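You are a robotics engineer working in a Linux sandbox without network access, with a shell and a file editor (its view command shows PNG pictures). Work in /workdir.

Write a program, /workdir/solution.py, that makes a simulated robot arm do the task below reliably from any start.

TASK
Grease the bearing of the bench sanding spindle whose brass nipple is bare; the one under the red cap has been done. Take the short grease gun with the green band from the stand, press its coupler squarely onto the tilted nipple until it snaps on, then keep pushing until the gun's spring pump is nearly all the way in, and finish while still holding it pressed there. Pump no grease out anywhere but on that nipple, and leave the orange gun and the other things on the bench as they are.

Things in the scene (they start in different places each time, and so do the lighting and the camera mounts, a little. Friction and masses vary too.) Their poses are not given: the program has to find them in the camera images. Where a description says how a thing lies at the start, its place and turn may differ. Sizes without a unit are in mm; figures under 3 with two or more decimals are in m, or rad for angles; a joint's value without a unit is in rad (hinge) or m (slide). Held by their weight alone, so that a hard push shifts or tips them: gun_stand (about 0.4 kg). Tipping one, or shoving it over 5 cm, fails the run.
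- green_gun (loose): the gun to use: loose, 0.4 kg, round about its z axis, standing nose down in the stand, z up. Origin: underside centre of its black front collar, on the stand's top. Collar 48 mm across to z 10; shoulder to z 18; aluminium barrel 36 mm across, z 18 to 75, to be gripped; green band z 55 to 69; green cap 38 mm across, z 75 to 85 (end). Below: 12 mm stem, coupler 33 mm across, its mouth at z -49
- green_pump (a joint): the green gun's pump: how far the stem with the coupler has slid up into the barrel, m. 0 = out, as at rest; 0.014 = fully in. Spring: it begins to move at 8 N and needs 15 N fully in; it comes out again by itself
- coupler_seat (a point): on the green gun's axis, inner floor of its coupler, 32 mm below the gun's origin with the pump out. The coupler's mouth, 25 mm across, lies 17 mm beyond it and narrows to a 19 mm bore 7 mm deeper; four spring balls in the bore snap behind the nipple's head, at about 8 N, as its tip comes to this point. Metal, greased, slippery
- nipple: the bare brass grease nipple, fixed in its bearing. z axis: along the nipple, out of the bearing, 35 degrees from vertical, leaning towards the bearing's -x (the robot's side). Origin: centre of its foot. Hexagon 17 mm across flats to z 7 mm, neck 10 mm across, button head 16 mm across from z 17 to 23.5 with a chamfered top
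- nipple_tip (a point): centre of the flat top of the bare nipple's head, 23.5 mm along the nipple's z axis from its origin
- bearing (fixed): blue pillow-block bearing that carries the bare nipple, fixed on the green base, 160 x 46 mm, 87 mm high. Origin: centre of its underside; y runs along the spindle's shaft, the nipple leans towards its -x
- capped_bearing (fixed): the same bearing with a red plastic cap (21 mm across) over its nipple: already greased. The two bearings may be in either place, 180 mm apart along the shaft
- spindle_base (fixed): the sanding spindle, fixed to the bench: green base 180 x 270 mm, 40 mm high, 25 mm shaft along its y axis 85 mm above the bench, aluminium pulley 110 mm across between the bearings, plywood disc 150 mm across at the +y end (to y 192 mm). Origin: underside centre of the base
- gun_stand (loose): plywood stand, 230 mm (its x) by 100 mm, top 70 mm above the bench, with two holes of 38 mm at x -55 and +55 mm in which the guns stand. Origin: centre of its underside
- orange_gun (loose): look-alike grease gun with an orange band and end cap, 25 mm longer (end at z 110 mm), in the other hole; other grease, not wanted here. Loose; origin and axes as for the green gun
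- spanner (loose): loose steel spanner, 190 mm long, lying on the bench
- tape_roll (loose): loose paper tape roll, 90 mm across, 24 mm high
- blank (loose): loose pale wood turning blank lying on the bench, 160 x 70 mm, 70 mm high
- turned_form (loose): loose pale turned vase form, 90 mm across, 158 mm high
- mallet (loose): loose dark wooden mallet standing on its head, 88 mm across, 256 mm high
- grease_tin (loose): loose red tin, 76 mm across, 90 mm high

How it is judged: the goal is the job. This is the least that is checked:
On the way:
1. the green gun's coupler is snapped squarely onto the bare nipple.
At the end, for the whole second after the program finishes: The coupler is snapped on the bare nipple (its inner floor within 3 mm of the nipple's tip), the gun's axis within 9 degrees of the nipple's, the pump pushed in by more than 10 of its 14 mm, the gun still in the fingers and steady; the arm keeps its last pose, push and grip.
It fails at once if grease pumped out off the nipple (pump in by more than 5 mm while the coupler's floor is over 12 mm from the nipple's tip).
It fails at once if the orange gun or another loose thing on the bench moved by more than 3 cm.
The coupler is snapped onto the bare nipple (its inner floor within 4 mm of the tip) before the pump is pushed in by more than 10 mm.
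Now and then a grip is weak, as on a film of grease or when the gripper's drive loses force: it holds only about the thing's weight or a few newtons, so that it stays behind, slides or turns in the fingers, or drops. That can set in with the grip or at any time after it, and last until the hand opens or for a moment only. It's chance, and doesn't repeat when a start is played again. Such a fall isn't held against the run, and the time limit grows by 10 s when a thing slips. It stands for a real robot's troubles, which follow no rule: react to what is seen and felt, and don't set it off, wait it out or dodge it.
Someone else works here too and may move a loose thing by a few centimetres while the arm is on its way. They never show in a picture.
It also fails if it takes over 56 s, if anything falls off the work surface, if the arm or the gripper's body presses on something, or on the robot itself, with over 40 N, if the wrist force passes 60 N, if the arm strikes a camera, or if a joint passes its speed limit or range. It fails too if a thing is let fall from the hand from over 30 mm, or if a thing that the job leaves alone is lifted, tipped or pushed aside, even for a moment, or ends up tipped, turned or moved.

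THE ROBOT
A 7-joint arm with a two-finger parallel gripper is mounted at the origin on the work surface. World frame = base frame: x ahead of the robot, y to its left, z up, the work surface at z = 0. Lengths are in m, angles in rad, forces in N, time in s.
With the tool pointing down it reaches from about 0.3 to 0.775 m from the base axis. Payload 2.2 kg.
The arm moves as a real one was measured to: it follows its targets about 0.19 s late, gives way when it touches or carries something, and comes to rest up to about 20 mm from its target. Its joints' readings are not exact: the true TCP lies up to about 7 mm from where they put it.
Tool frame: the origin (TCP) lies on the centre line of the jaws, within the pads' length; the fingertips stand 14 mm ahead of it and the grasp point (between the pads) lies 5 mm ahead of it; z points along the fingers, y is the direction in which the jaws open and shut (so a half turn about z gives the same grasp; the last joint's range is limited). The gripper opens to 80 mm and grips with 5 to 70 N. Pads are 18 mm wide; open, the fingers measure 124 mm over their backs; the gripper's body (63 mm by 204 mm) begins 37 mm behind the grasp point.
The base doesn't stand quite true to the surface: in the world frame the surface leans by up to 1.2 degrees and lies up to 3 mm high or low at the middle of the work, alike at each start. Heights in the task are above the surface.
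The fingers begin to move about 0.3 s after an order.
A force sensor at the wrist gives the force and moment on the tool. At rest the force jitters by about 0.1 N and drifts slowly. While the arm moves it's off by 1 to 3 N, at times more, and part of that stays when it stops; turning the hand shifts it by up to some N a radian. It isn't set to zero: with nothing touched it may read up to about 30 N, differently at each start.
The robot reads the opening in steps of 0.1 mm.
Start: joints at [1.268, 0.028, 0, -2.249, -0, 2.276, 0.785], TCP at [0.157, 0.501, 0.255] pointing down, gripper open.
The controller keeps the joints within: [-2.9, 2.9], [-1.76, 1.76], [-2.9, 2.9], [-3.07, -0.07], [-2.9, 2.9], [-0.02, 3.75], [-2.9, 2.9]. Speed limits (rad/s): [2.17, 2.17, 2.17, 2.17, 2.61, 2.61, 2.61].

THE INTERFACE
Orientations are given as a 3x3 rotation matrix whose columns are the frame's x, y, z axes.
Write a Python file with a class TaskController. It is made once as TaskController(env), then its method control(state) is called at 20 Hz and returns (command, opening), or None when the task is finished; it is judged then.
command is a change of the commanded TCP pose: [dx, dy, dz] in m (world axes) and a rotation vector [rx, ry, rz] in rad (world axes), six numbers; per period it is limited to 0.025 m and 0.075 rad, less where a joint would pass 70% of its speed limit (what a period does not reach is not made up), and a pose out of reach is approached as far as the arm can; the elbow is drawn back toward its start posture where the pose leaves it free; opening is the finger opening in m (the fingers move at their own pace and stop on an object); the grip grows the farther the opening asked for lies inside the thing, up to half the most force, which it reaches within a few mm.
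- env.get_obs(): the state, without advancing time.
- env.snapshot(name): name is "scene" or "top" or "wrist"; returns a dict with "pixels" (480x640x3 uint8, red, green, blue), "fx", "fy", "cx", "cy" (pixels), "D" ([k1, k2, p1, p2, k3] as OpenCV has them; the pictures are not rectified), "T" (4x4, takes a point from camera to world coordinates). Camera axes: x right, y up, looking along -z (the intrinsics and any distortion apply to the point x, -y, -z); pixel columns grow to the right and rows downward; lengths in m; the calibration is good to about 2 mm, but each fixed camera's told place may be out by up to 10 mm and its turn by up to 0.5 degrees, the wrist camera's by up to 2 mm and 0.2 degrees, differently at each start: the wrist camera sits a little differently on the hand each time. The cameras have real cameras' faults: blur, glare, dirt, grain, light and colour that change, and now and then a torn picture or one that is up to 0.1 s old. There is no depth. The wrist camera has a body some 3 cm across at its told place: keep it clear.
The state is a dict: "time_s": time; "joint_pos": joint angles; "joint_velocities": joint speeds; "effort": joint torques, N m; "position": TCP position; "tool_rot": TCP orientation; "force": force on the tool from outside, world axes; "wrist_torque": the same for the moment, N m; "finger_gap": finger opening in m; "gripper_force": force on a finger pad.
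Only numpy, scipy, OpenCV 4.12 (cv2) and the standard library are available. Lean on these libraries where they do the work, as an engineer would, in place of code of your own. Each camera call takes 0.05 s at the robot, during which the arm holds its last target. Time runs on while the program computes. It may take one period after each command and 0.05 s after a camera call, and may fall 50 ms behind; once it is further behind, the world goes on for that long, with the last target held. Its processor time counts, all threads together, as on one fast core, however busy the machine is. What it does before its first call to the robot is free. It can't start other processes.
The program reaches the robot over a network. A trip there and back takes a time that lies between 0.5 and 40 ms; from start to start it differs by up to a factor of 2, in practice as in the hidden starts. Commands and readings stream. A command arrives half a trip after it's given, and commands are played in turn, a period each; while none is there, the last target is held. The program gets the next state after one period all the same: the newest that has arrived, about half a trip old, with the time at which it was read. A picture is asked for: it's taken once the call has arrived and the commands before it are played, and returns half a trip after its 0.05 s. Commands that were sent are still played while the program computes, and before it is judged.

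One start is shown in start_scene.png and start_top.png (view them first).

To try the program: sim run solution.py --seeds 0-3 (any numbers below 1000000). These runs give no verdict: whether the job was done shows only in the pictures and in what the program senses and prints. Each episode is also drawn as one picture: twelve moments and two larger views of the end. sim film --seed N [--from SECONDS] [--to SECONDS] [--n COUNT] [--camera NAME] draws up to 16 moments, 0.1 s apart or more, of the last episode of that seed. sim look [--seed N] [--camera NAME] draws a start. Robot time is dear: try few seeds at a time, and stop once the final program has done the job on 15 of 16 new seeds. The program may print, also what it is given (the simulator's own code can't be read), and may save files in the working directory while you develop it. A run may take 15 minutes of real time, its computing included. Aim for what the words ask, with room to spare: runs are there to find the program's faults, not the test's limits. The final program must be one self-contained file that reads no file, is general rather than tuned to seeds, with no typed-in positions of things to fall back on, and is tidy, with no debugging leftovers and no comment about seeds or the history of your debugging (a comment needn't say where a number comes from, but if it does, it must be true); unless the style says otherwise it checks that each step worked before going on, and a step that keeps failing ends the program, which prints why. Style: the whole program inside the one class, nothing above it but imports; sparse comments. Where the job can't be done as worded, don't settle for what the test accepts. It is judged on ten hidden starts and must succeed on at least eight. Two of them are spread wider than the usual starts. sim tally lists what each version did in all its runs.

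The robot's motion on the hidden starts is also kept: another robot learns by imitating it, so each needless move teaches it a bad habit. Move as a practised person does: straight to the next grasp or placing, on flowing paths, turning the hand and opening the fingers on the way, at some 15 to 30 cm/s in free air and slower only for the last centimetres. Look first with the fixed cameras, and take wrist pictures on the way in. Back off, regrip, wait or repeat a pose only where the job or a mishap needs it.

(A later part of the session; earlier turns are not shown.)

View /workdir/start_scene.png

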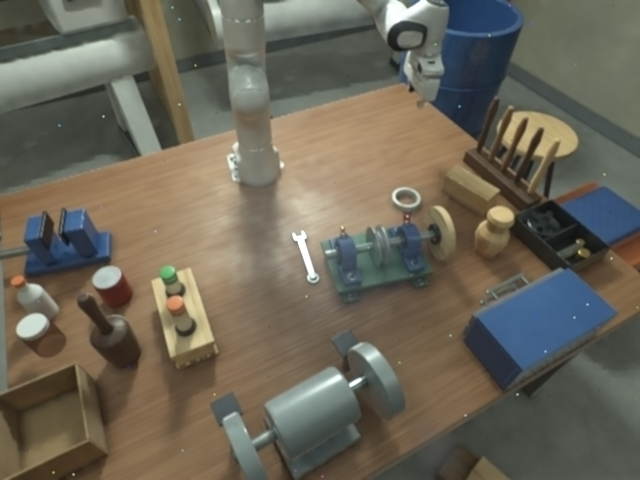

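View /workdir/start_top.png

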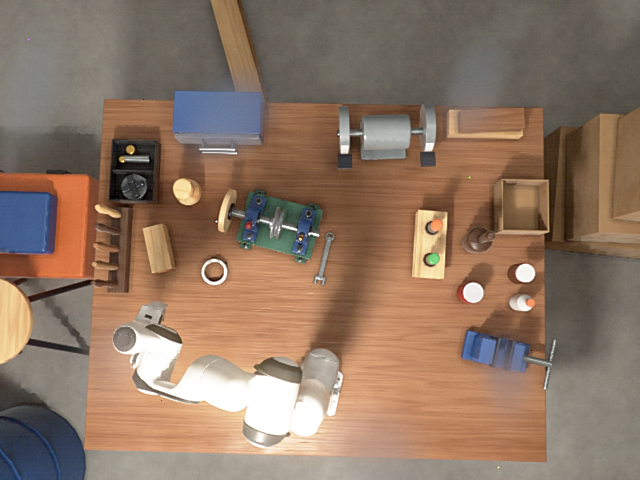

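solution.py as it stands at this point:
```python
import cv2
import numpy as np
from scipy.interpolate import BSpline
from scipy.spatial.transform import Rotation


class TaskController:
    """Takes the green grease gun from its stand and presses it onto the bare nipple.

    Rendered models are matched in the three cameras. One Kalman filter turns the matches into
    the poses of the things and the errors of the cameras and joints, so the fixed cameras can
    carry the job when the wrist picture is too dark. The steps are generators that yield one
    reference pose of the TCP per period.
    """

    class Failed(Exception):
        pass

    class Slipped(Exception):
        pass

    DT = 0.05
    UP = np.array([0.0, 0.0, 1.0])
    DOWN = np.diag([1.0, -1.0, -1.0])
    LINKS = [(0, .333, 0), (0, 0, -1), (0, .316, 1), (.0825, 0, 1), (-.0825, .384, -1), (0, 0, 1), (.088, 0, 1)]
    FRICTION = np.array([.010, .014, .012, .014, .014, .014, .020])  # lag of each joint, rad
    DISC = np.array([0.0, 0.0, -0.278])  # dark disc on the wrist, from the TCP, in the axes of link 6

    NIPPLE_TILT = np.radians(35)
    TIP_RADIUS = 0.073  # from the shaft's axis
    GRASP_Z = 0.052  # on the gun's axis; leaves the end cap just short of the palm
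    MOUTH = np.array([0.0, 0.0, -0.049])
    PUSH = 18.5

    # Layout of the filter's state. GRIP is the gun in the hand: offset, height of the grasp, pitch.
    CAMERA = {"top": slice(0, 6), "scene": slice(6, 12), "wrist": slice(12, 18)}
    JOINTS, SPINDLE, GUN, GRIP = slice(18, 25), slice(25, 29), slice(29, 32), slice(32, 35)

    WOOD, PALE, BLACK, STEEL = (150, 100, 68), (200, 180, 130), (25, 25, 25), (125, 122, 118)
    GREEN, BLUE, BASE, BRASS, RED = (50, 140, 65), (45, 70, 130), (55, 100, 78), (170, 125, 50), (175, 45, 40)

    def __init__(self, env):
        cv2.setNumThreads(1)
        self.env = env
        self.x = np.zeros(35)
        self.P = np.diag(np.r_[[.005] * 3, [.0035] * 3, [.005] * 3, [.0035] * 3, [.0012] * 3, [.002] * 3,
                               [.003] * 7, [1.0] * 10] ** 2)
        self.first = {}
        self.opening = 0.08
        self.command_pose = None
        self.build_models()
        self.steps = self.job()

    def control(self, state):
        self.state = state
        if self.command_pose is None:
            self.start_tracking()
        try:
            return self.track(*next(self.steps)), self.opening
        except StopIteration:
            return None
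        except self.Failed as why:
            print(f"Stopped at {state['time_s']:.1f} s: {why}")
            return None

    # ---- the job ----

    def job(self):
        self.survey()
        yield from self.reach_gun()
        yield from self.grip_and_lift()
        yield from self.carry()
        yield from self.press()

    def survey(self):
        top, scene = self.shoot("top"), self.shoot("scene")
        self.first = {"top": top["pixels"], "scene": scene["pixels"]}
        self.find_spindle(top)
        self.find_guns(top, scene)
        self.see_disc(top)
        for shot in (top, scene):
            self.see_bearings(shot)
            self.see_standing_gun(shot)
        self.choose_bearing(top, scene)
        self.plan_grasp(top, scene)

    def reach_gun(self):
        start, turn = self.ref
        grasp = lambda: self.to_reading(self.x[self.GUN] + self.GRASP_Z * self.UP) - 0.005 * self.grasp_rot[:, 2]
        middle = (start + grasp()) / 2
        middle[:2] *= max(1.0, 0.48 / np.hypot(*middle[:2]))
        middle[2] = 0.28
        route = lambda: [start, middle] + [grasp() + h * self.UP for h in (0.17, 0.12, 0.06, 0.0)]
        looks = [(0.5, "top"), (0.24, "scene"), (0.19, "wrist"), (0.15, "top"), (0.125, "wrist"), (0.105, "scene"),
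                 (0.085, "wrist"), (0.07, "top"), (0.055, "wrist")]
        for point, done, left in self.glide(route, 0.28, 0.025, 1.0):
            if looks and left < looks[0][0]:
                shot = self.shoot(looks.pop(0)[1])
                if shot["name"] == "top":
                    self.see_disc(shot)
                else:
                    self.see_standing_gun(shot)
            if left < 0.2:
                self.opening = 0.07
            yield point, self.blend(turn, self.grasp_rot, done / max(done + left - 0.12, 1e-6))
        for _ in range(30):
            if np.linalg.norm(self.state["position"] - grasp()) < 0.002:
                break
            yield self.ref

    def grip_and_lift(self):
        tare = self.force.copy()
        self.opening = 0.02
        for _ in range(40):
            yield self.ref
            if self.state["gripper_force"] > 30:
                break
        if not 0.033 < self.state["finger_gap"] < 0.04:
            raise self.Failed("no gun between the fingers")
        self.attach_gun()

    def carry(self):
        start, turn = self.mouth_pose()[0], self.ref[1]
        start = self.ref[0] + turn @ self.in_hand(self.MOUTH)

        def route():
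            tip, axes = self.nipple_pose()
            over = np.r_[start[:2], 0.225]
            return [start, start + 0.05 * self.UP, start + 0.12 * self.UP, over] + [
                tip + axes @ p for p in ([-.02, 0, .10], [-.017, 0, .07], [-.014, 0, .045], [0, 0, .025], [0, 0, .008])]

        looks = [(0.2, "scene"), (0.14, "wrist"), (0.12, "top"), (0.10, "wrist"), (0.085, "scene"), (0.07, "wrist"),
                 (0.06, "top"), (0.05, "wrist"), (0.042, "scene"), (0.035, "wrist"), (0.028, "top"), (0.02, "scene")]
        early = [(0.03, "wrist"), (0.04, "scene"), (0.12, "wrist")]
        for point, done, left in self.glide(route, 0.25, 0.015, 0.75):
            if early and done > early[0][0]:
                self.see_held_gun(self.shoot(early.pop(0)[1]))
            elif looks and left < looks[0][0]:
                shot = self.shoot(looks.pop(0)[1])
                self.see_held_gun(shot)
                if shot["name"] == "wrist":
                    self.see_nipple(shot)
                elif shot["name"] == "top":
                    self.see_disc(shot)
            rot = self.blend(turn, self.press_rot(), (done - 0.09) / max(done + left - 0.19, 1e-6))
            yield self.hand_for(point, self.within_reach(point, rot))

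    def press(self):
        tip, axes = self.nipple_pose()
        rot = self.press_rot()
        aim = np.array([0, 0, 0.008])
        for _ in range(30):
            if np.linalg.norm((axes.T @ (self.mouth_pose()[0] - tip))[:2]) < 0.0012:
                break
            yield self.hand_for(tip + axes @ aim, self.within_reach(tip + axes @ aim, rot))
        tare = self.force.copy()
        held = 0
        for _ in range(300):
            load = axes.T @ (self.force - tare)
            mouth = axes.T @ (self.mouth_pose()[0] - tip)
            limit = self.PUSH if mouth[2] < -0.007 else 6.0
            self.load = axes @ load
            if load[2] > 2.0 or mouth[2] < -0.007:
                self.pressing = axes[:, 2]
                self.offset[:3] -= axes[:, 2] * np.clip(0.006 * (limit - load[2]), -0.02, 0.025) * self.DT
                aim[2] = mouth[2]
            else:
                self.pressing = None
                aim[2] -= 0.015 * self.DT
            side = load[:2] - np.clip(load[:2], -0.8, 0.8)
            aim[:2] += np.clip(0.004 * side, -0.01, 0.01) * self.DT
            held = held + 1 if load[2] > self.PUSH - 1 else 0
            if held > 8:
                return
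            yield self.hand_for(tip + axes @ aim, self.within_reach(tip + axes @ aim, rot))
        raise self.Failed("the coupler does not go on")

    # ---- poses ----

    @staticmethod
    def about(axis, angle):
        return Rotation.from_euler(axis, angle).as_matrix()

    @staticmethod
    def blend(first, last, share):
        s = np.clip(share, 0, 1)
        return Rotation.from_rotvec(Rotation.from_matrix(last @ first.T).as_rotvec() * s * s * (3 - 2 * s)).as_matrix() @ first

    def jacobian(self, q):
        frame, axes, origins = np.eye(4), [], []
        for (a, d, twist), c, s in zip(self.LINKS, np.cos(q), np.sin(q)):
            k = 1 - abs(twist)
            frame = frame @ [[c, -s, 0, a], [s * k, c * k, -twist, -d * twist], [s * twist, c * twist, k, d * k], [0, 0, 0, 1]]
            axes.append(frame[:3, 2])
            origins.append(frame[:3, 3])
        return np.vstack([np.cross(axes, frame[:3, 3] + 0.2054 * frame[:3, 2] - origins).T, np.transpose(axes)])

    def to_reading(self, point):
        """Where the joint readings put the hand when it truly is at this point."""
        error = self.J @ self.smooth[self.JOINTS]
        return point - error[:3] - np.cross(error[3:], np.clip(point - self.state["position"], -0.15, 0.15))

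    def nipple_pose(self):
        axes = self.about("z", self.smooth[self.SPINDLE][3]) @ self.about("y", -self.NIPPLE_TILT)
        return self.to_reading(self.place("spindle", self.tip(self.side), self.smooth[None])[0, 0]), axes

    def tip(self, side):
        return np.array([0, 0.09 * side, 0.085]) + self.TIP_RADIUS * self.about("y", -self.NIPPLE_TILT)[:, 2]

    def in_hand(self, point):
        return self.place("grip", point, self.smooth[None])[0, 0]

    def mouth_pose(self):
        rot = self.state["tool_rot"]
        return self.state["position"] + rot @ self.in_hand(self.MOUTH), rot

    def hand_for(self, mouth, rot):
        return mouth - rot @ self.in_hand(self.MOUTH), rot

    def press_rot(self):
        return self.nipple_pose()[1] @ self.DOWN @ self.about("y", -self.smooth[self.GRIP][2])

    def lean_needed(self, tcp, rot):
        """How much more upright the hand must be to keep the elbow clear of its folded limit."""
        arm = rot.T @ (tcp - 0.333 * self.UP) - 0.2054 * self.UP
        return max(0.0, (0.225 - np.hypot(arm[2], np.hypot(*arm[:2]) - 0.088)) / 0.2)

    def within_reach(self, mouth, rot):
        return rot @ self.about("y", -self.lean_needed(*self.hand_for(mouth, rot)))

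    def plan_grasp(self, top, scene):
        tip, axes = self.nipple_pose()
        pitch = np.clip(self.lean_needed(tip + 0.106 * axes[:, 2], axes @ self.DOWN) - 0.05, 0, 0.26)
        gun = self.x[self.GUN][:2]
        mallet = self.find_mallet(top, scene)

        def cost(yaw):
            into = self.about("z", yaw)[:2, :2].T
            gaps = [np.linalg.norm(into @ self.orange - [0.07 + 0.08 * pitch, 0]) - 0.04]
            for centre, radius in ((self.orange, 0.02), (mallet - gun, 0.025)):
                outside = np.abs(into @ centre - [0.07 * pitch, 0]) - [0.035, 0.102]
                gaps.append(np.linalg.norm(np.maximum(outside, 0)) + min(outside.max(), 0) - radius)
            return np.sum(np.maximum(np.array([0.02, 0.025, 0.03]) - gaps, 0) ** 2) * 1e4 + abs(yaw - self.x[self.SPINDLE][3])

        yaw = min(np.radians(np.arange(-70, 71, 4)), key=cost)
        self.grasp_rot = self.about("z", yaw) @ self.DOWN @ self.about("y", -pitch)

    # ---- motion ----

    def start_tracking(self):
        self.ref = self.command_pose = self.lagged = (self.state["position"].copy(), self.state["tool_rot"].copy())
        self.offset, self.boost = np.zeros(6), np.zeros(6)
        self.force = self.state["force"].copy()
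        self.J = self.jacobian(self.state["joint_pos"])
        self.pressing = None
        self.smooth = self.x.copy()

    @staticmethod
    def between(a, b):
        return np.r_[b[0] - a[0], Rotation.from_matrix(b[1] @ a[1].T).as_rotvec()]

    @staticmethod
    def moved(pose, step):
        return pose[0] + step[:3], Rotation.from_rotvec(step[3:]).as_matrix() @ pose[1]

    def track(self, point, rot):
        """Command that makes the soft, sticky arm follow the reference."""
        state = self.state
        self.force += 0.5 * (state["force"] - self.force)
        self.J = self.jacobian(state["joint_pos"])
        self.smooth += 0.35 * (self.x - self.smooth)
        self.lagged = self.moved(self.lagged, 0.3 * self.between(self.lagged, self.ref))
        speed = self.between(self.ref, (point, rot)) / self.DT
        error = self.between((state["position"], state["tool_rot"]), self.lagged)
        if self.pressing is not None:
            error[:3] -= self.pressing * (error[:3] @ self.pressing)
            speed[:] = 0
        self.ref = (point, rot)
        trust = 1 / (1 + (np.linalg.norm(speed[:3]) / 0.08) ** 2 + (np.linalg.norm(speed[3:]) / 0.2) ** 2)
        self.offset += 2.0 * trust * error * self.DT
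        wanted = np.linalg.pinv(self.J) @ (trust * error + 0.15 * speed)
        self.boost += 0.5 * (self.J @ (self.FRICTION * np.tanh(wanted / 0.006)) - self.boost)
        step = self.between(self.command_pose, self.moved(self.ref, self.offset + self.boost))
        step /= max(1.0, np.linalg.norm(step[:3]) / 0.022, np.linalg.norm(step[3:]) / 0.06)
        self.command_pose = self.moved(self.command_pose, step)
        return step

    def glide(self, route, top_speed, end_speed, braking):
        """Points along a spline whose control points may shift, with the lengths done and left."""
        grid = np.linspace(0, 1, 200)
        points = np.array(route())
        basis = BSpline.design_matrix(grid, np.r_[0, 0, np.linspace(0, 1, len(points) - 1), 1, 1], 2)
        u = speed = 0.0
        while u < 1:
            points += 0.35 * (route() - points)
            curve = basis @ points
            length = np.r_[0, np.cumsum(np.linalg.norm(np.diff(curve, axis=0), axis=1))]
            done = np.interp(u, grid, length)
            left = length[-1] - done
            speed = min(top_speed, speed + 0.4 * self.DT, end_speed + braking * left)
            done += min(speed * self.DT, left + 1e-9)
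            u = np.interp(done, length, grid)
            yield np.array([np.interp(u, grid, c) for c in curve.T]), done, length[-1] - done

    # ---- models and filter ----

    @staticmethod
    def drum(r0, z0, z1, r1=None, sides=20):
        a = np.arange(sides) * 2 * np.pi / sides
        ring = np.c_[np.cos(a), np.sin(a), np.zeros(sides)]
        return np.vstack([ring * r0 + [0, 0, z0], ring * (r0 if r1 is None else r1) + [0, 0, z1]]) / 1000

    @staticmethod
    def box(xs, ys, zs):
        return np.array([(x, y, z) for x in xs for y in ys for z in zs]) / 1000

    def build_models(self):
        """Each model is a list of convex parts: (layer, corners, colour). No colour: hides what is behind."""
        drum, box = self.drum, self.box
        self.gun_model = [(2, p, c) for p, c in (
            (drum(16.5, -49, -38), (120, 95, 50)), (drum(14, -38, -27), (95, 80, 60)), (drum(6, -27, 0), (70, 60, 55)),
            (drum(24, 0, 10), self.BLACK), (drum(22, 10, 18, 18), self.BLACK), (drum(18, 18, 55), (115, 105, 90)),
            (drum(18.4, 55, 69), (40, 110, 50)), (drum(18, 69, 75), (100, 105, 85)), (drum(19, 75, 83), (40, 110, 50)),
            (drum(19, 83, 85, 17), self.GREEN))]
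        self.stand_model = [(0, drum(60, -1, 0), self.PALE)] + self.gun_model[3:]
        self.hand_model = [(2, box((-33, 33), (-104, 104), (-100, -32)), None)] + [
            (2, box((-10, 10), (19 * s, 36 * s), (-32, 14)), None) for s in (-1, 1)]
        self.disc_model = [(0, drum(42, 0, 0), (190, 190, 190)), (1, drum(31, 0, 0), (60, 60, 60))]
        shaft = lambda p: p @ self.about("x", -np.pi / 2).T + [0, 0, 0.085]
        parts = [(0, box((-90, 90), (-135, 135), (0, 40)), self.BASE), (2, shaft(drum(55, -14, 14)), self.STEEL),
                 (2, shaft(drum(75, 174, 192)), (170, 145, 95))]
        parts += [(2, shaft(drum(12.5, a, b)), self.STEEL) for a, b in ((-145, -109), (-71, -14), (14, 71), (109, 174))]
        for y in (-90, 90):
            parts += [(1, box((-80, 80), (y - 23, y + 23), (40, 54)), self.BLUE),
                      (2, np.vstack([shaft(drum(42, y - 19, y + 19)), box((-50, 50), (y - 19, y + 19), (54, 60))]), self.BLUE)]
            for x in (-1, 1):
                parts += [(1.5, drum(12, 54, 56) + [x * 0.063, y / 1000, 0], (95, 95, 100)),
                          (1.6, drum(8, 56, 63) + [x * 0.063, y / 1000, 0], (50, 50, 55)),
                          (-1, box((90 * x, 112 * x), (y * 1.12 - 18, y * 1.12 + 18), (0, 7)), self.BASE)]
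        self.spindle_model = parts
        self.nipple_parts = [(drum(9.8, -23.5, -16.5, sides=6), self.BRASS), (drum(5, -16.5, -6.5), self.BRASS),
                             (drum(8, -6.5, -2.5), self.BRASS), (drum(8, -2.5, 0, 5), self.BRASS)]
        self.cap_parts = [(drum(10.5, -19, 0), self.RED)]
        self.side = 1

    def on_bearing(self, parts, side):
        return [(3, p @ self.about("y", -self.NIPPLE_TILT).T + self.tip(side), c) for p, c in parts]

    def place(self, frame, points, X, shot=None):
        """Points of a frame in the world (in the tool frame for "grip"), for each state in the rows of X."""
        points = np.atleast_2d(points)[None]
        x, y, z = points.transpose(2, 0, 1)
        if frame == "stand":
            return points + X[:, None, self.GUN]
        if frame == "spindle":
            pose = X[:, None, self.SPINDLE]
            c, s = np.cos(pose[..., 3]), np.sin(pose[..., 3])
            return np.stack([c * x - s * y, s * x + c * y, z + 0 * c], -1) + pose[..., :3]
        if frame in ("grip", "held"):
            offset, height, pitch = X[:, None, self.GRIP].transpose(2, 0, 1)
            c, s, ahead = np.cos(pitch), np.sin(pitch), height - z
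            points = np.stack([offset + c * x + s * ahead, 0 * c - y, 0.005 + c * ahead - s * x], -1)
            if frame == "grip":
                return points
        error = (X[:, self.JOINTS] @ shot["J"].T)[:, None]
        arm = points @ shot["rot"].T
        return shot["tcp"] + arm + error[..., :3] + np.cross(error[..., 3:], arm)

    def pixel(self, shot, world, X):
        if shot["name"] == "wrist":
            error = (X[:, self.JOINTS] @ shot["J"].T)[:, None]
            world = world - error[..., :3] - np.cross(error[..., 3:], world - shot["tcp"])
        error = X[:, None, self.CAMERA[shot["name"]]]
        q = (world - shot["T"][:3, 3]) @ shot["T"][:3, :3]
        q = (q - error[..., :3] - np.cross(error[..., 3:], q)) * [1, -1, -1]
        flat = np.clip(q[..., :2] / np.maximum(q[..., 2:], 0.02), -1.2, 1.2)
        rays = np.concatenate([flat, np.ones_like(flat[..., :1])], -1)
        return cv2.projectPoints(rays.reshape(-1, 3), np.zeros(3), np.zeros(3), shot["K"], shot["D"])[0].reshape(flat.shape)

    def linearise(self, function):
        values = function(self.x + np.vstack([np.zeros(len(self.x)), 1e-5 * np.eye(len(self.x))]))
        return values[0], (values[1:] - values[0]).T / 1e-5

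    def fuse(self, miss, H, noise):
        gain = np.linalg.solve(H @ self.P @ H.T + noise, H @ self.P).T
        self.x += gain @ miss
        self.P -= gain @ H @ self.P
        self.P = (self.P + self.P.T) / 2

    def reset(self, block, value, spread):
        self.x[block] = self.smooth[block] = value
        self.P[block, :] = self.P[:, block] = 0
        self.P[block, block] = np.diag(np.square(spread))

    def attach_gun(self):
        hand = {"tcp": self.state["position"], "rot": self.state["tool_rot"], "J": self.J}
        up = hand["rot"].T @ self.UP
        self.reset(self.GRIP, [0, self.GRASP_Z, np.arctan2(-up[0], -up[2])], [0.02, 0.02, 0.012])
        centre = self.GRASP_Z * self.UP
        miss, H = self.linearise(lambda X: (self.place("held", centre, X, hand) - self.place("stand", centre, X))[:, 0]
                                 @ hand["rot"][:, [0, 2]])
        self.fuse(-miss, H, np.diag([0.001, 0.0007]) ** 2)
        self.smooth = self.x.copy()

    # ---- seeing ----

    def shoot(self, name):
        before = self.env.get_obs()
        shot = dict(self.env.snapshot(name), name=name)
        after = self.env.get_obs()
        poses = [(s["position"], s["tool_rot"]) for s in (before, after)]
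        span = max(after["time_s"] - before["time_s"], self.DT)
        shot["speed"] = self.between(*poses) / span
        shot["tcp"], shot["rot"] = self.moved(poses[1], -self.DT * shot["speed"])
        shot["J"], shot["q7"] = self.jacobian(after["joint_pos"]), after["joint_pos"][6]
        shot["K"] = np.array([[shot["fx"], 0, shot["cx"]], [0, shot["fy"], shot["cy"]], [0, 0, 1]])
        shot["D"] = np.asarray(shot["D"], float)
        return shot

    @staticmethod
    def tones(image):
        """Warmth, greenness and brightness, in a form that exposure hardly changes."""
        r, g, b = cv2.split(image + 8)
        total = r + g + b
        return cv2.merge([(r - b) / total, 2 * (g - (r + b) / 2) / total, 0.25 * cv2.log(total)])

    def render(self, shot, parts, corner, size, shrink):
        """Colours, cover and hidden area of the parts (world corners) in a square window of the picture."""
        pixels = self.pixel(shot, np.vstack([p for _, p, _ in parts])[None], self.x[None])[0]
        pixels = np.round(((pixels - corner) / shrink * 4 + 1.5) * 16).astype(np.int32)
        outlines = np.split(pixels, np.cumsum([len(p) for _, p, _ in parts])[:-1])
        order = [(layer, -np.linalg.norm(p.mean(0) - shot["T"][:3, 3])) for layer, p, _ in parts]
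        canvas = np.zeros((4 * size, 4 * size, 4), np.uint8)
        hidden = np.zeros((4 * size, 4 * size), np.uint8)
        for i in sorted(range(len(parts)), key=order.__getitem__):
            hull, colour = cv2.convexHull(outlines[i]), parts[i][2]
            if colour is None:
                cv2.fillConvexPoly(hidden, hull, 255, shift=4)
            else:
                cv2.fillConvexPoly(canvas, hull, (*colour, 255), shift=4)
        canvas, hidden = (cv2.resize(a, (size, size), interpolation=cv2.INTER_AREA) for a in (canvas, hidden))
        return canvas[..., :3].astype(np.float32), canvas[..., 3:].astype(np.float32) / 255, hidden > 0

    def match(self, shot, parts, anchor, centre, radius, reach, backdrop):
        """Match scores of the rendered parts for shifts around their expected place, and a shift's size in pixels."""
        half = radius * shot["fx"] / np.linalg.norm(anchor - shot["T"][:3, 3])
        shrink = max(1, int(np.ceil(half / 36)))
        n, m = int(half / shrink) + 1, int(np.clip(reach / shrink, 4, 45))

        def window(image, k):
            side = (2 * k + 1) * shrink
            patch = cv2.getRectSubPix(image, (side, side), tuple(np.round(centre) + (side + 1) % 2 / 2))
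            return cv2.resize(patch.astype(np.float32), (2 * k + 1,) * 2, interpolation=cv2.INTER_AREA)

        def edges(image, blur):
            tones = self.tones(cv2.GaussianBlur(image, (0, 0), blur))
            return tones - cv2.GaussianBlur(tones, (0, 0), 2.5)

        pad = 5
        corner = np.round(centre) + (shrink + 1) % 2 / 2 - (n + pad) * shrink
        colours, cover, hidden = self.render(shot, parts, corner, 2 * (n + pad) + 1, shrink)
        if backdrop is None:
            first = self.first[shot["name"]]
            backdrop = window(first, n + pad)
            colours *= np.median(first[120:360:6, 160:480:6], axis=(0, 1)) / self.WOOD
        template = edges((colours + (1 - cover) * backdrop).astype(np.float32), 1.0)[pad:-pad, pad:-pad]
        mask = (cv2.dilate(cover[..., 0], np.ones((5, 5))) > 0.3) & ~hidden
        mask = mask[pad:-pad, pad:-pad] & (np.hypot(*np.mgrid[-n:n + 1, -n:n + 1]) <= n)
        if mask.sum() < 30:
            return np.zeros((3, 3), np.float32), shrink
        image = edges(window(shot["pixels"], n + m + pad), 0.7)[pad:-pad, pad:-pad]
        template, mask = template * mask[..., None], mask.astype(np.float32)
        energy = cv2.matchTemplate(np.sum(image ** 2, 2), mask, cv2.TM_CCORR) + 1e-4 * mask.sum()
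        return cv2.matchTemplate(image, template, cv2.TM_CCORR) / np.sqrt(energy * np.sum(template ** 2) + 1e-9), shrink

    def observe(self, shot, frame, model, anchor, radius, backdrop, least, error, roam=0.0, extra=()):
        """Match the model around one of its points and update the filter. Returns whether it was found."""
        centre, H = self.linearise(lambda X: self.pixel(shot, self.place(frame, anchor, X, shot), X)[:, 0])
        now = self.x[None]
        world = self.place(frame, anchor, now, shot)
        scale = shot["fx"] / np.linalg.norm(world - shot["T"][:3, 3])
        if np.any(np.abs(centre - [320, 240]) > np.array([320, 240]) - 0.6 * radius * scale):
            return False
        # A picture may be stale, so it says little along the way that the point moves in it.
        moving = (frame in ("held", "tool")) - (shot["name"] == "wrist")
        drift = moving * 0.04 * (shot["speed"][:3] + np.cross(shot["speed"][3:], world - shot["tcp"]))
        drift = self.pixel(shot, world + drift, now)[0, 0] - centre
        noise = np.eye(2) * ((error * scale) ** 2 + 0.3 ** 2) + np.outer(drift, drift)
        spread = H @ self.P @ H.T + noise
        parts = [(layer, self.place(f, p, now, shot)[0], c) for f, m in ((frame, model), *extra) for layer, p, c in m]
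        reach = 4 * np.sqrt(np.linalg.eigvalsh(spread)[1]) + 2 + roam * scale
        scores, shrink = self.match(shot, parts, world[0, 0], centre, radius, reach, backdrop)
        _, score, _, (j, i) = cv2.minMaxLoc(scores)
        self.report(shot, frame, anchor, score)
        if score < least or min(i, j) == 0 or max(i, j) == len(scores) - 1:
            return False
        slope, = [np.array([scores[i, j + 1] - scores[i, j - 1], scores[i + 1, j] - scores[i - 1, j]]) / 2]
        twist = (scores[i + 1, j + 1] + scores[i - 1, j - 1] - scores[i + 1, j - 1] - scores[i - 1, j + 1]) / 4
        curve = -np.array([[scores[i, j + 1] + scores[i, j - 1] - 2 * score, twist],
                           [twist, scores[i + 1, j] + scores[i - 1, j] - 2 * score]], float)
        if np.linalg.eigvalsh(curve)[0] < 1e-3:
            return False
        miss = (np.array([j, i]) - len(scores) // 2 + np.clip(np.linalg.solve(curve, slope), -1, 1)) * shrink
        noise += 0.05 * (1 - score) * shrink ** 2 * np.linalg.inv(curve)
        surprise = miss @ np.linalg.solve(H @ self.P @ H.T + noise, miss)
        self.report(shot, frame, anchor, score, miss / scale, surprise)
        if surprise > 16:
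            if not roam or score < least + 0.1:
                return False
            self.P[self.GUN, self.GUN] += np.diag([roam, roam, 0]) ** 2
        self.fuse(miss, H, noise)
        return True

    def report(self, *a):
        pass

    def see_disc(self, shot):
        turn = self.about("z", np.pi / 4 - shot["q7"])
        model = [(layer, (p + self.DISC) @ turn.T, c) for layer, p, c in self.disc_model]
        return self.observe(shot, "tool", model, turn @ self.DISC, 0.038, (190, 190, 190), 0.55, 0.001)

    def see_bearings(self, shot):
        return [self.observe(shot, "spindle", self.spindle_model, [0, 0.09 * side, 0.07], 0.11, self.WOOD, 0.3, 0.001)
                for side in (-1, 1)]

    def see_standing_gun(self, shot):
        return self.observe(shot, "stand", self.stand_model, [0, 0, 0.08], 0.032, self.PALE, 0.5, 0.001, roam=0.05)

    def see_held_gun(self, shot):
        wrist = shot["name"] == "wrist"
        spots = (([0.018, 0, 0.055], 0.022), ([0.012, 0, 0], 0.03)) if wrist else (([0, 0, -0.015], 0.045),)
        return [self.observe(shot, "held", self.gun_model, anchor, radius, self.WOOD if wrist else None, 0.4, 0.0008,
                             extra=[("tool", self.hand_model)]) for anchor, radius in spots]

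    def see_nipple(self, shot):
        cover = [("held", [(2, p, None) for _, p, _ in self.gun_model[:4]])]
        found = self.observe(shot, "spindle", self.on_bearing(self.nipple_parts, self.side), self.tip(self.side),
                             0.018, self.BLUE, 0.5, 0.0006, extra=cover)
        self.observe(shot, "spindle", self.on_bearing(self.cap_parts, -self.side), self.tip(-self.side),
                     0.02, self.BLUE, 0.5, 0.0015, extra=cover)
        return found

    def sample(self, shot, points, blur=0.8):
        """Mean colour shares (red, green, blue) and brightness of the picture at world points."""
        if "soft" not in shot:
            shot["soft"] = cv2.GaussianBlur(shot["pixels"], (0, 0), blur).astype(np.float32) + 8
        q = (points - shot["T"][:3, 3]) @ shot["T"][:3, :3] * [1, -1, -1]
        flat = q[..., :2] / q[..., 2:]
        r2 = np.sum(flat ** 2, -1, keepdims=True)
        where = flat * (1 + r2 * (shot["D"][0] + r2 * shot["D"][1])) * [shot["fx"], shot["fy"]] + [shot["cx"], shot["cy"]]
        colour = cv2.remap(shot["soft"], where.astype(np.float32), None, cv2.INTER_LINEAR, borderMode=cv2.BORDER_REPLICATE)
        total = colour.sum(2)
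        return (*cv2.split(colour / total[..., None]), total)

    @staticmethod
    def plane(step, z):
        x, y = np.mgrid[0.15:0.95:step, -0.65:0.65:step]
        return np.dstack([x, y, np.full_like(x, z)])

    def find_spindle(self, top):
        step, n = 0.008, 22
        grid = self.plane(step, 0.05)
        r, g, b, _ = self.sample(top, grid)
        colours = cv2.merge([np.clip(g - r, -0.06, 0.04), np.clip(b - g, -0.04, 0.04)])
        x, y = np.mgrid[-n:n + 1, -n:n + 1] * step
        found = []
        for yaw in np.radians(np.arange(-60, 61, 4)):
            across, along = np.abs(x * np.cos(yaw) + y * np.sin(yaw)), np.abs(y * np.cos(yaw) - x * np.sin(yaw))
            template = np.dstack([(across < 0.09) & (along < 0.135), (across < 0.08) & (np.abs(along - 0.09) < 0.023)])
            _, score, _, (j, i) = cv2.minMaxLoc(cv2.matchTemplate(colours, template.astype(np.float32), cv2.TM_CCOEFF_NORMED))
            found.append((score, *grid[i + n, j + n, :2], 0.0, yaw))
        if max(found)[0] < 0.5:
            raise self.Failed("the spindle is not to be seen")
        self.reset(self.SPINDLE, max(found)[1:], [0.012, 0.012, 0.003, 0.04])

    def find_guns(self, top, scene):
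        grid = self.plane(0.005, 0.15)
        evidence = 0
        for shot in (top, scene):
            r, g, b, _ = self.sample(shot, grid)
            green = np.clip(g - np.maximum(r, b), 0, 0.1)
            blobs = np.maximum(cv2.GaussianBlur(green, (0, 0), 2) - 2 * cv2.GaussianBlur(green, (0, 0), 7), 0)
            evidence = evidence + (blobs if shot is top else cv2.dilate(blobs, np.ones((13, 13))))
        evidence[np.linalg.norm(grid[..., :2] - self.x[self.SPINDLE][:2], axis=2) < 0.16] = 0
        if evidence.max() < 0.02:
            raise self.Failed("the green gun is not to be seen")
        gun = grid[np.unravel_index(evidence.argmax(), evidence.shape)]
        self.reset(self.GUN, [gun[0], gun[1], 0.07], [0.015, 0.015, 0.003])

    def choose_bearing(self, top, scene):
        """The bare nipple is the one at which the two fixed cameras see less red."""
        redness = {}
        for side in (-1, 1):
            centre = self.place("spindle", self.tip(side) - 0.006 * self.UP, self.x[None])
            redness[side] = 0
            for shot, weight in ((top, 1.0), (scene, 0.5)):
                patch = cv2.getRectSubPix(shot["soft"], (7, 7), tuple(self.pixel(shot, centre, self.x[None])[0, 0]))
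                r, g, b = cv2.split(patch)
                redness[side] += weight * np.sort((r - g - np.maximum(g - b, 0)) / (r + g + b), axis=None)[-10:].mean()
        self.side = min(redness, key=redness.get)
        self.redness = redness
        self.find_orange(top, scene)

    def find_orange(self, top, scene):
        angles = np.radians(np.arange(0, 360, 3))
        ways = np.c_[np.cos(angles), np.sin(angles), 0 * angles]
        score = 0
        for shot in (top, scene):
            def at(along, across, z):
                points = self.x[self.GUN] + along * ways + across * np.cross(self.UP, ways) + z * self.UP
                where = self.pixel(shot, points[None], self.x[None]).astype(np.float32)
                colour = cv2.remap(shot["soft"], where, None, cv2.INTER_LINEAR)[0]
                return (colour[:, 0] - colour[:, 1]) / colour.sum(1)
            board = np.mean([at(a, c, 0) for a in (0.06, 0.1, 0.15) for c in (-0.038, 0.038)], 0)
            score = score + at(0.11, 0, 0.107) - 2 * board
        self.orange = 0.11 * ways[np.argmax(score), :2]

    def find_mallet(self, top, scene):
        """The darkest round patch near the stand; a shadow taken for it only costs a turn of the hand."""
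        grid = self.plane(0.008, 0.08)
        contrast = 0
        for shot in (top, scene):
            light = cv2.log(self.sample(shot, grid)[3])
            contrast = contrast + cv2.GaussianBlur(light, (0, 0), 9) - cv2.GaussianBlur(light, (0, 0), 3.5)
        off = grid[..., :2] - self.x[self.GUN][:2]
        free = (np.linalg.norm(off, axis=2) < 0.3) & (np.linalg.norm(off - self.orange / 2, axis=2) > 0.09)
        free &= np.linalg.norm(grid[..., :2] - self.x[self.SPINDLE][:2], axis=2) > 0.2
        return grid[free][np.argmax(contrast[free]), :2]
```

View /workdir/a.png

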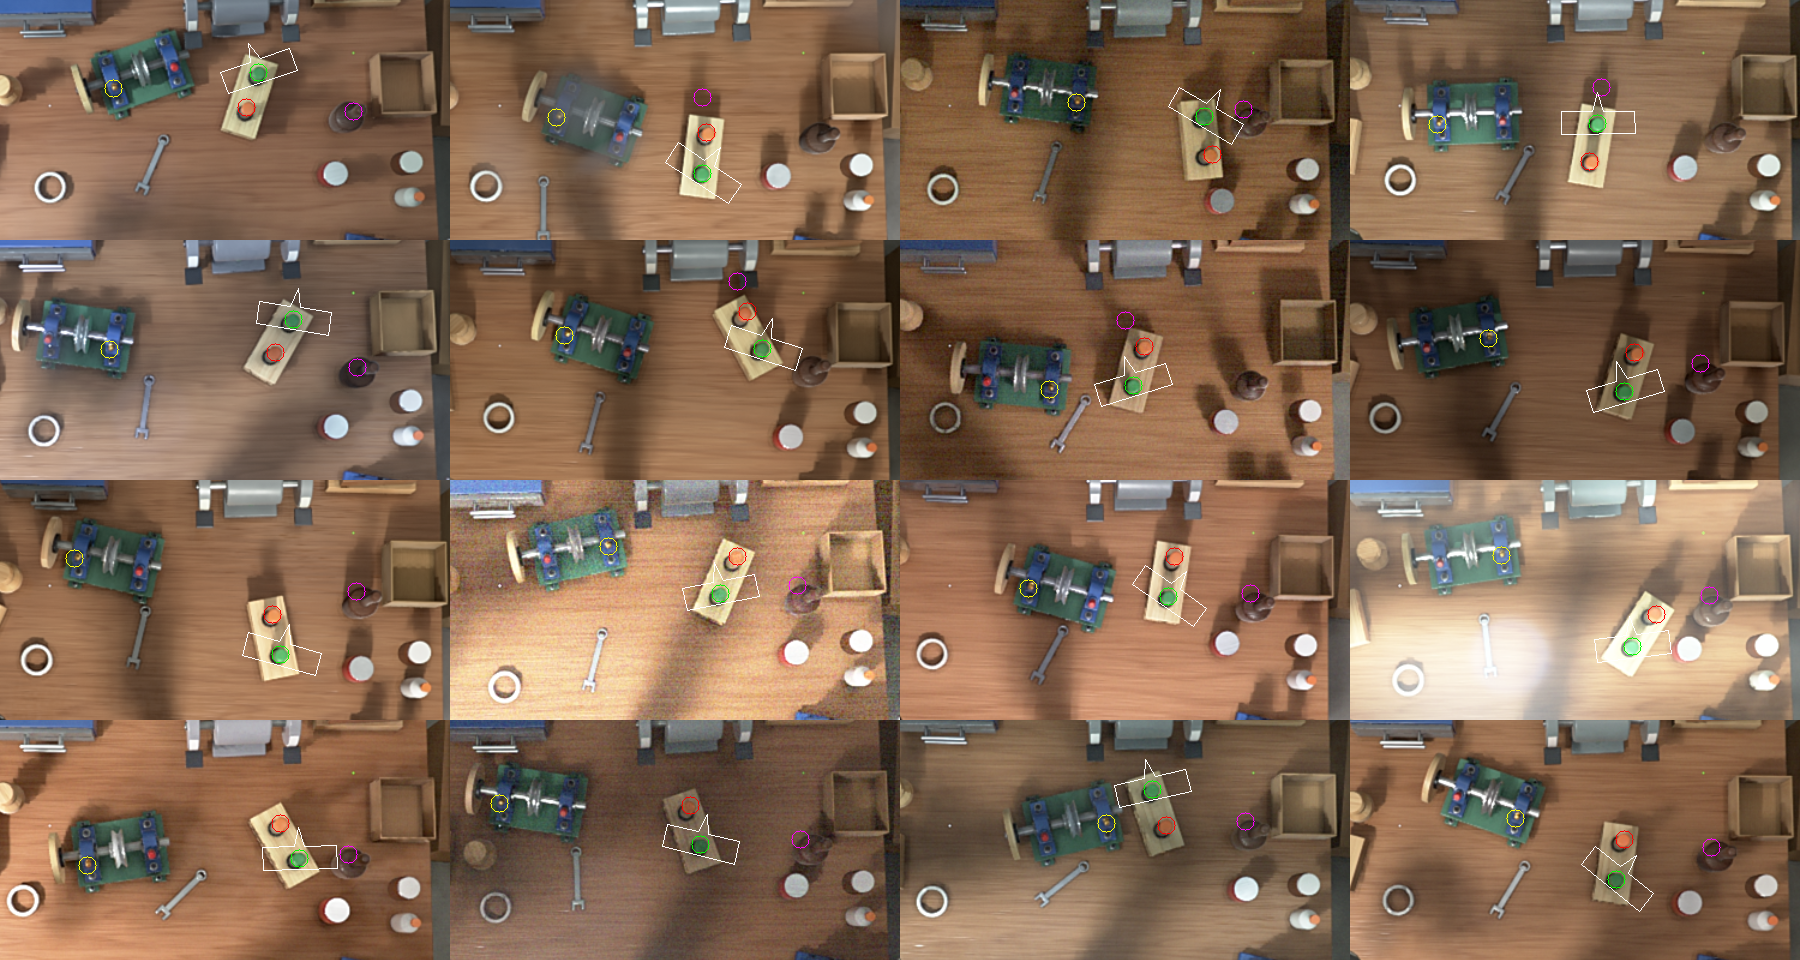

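```bash
cd /workdir; cat > wrap.txt <<'E'


import pickle, time, traceback, hashlib
_Base = TaskController
class TaskController(_Base):
    def __init__(s, env):
        super().__init__(env); s.log=[]; s.ev=[]; s.shots=[]; s.out=[]; s.cpu=0
    def report(s, shot, frame, anchor, score, miss=None, sur=None):
        if miss is None: s.out.append(f"{s.state['time_s']:.1f} {shot['name'][0]}{frame[:2]} {score:.2f}")
        else: s.out[-1]+=f" ({miss[0]*1000:.1f},{miss[1]*1000:.1f}) {sur:.0f}"
    def shoot(s, name):
        sh=super().shoot(name)
        if name=='wrist' and BLIND: s.real=dict(sh); sh['pixels']=sh['pixels']*0
        s.shots.append(dict(s.real if name=='wrist' and BLIND else sh,t=s.state['time_s'],x=s.x.copy(),P=s.P.copy(),phase=s.phase(),k=len(s.log))); return sh
    def phase(s):
        g=s.steps; n=[]
        while g is not None and hasattr(g,'gi_code'): n.append(g.gi_code.co_name); g=g.gi_yieldfrom
        if len(n)==1: n=[f.name for f in traceback.extract_stack() if f.name in('survey','reach_gun','grip_and_lift','carry','press','put_back','lift')] or n
        return n[-1]
    def control(s, st):
        t=time.process_time()
        try: r=super().control(st)
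        except Exception: traceback.print_exc(); r=None
        s.log.append(dict(st,ref=s.ref,cmd=s.command_pose,lag=s.lagged,offset=s.offset.copy(),x=s.x.copy(),phase=s.phase(),cpu=time.process_time()-t,opening=s.opening,
            mouth=(s.nipple_pose()[1].T@(s.mouth_pose()[0]-s.nipple_pose()[0])),axes=s.nipple_pose()[1]))
        if r is None or st['time_s']>55:
            tag=hashlib.md5(s.shots[0]['T'].tobytes()).hexdigest()[:5]+('b' if BLIND else '')
            try:
                for n in('wrist','scene'): s.shoot(n)
            except Exception: pass
            for sh in s.shots: sh.pop('soft',None)
            pickle.dump(dict(log=s.log,shots=s.shots,side=s.side,out=s.out),open(f'/workdir/d/run_{tag}.pkl','wb'))
            m=s.log[-1]['mouth']*1000
            print(tag,'wrist mean %.0f'%np.mean([x['pixels'].mean() for x in s.shots if x['name']=='wrist'] or [0]),'mouth',m.round(1),'grip',(s.x[s.GRIP]*[1e3,1e3,57.3]).round(1),'q4min %.3f'%min(l['joint_pos'][3] for l in s.log),'cpu max %.2f'%max(l['cpu'] for l in s.log[1:]or s.log))
            if VERBOSE: print(' | '.join(s.out))
            return None
        return r
E
cat > dev.sh <<'E'
#!/bin/bash
# usage: dev.sh seeds blind verbose
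cd /workdir; (cat solution.py; echo "BLIND=${2:-0}; VERBOSE=${3:-0}"; cat wrap.txt) > dev.py; sim run dev.py --seeds $1
E
chmod +x dev.sh; cat > show.py <<'E'
import pickle,sys,numpy as np
from scipy.spatial.transform import Rotation as Rot
np.set_printoptions(precision=1,suppress=True,linewidth=220,floatmode='fixed')
d=pickle.load(open(f'd/run_{sys.argv[1]}.pkl','rb'));a,b,k=[float(v) for v in sys.argv[2:5]]
f0=d['log'][0]['force'];L=d['log']
for i in range(1,len(L),int(k)):
    l=L[i]
    if a<=l['time_s']<=b:
        v=np.linalg.norm(l['position']-L[i-1]['position'])/max(l['time_s']-L[i-1]['time_s'],.01)
        print(f"{l['time_s']:.2f} {l['phase'][:5]} v{v*100:.0f}",l['position']*1000,'e',(l['position']-l['lag'][0])*1000,np.degrees(Rot.from_matrix(l['tool_rot']@l['lag'][1].T).as_rotvec()),'F',(l['axes'].T if l['phase']=='press' else np.eye(3))@(l['force']-f0),'m',l['mouth']*1000,f"g{l['finger_gap']*1000:.1f} {l['gripper_force']:.0f}")
E
./dev.sh 0 0 1
```

```text
seed 0: ran (17.52 s, 0.52 s of it while the program computed)
  peaks (forces smoothed over 0.04 s; joint_speed as a share of its limit): {'wrist_N': 48.62, 'joint_speed': 0.31}
  printed:
    08c3e wrist mean 143 mouth [ 29.3   7.8 -43.9] grip [-1.1 51.7 -0.2] q4min -2.983 cpu max 0.08
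    0.0 tto 0.71 (-3.8,-11.5) 2 | 0.0 tsp 0.60 (5.8,11.8) 1 | 0.0 tsp 0.52 (-0.2,2.5) 0 | 0.0 tst 0.90 (6.7,6.3) 0 | 0.0 ssp 0.67 (2.5,-8.1) 1 | 0.0 ssp 0.66 (0.3,-2.5) 0 | 0.0 sst 0.35 | 2.5 tto 0.74 (1.2,2.3) 1 | 3.4 sst 0.35 | 3.7 wst 0.57 (5.5,-5.2) 2 | 3.9 tto 0.61 (2.0,-1.4) 1 | 4.1 wst 0.57 (4.2,-0.3) 1 | 4.3 sst 0.34 | 4.6 wst 0.60 (1.0,-0.2) 0 | 4.8 tto 0.64 (2.7,1.3) 2 | 5.0 wst 0.61 (-0.3,0.4) 0 | 7.3 whe 0.63 (-0.2,0.5) 0 | 7.3 whe 0.62 (-0.2,0.2) 0 | 7.5 she 0.54 (-2.1,-1.9) 0 | 7.9 whe 0.60 (0.4,-1.5) 2 | 7.9 whe 0.61 (0.5,-1.3) 2 | 9.5 she 0.48 (-1.4,2.6) 1 | 10.0 whe 0.59 (1.1,-1.3) 3 | 10.0 whe 0.54 (1.3,-1.2) 3 | 10.0 wsp 0.70 (0.9,-3.8) 2 | 10.0 wsp 0.37 | 10.2 the 0.81 (0.4,0.4) 0 | 10.2 tto 0.47 | 10.5 whe 0.65 (-0.0,-0.7) 1 | 10.5 whe 0.51 (0.0,-0.5) 0 | 10.5 wsp 0.70 (0.8,-0.7) 1 | 10.5 wsp 0.39 | 10.7 she 0.46 (-1.0,1.0) 0 | 11.0 whe 0.71 (0.1,-0.2) 0 | 11.0 whe 0.57 (0.1,0.2) 0 | 11.0 wsp 0.67 (-0.2,-0.7) 0 | 11.0 wsp 0.29 | 11.2 the 0.85 (0.2,0.6) 0 | 11.2 tto 0.46 | 11.5 whe 0.67 (-0.1,-0.4) 0 | 11.5 whe 0.53 (-0.1,-0.1) 0 | 11.5 wsp 0.62 (-0.3,-0.4) 0 | 11.5 wsp 0.23 | 11.7 she 0.51 (-0.4,0.5) 0 | 11.9 whe 0.68 (-0.1,-0.1) 0 | 11.9 whe 0.52 (-0.3,0.3) 0 | 11.9 wsp 0.62 (-0.2,-0.4) 0 | 11.9 wsp 0.18 | 12.1 the 0.78 (0.1,0.2) 0 | 12.1 tto 0.51 | 12.4 she 0.57 (-0.6,0.1) 0
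seed 0 drawn, picture: /workdir/pics/film_21_0.png
1 run
```

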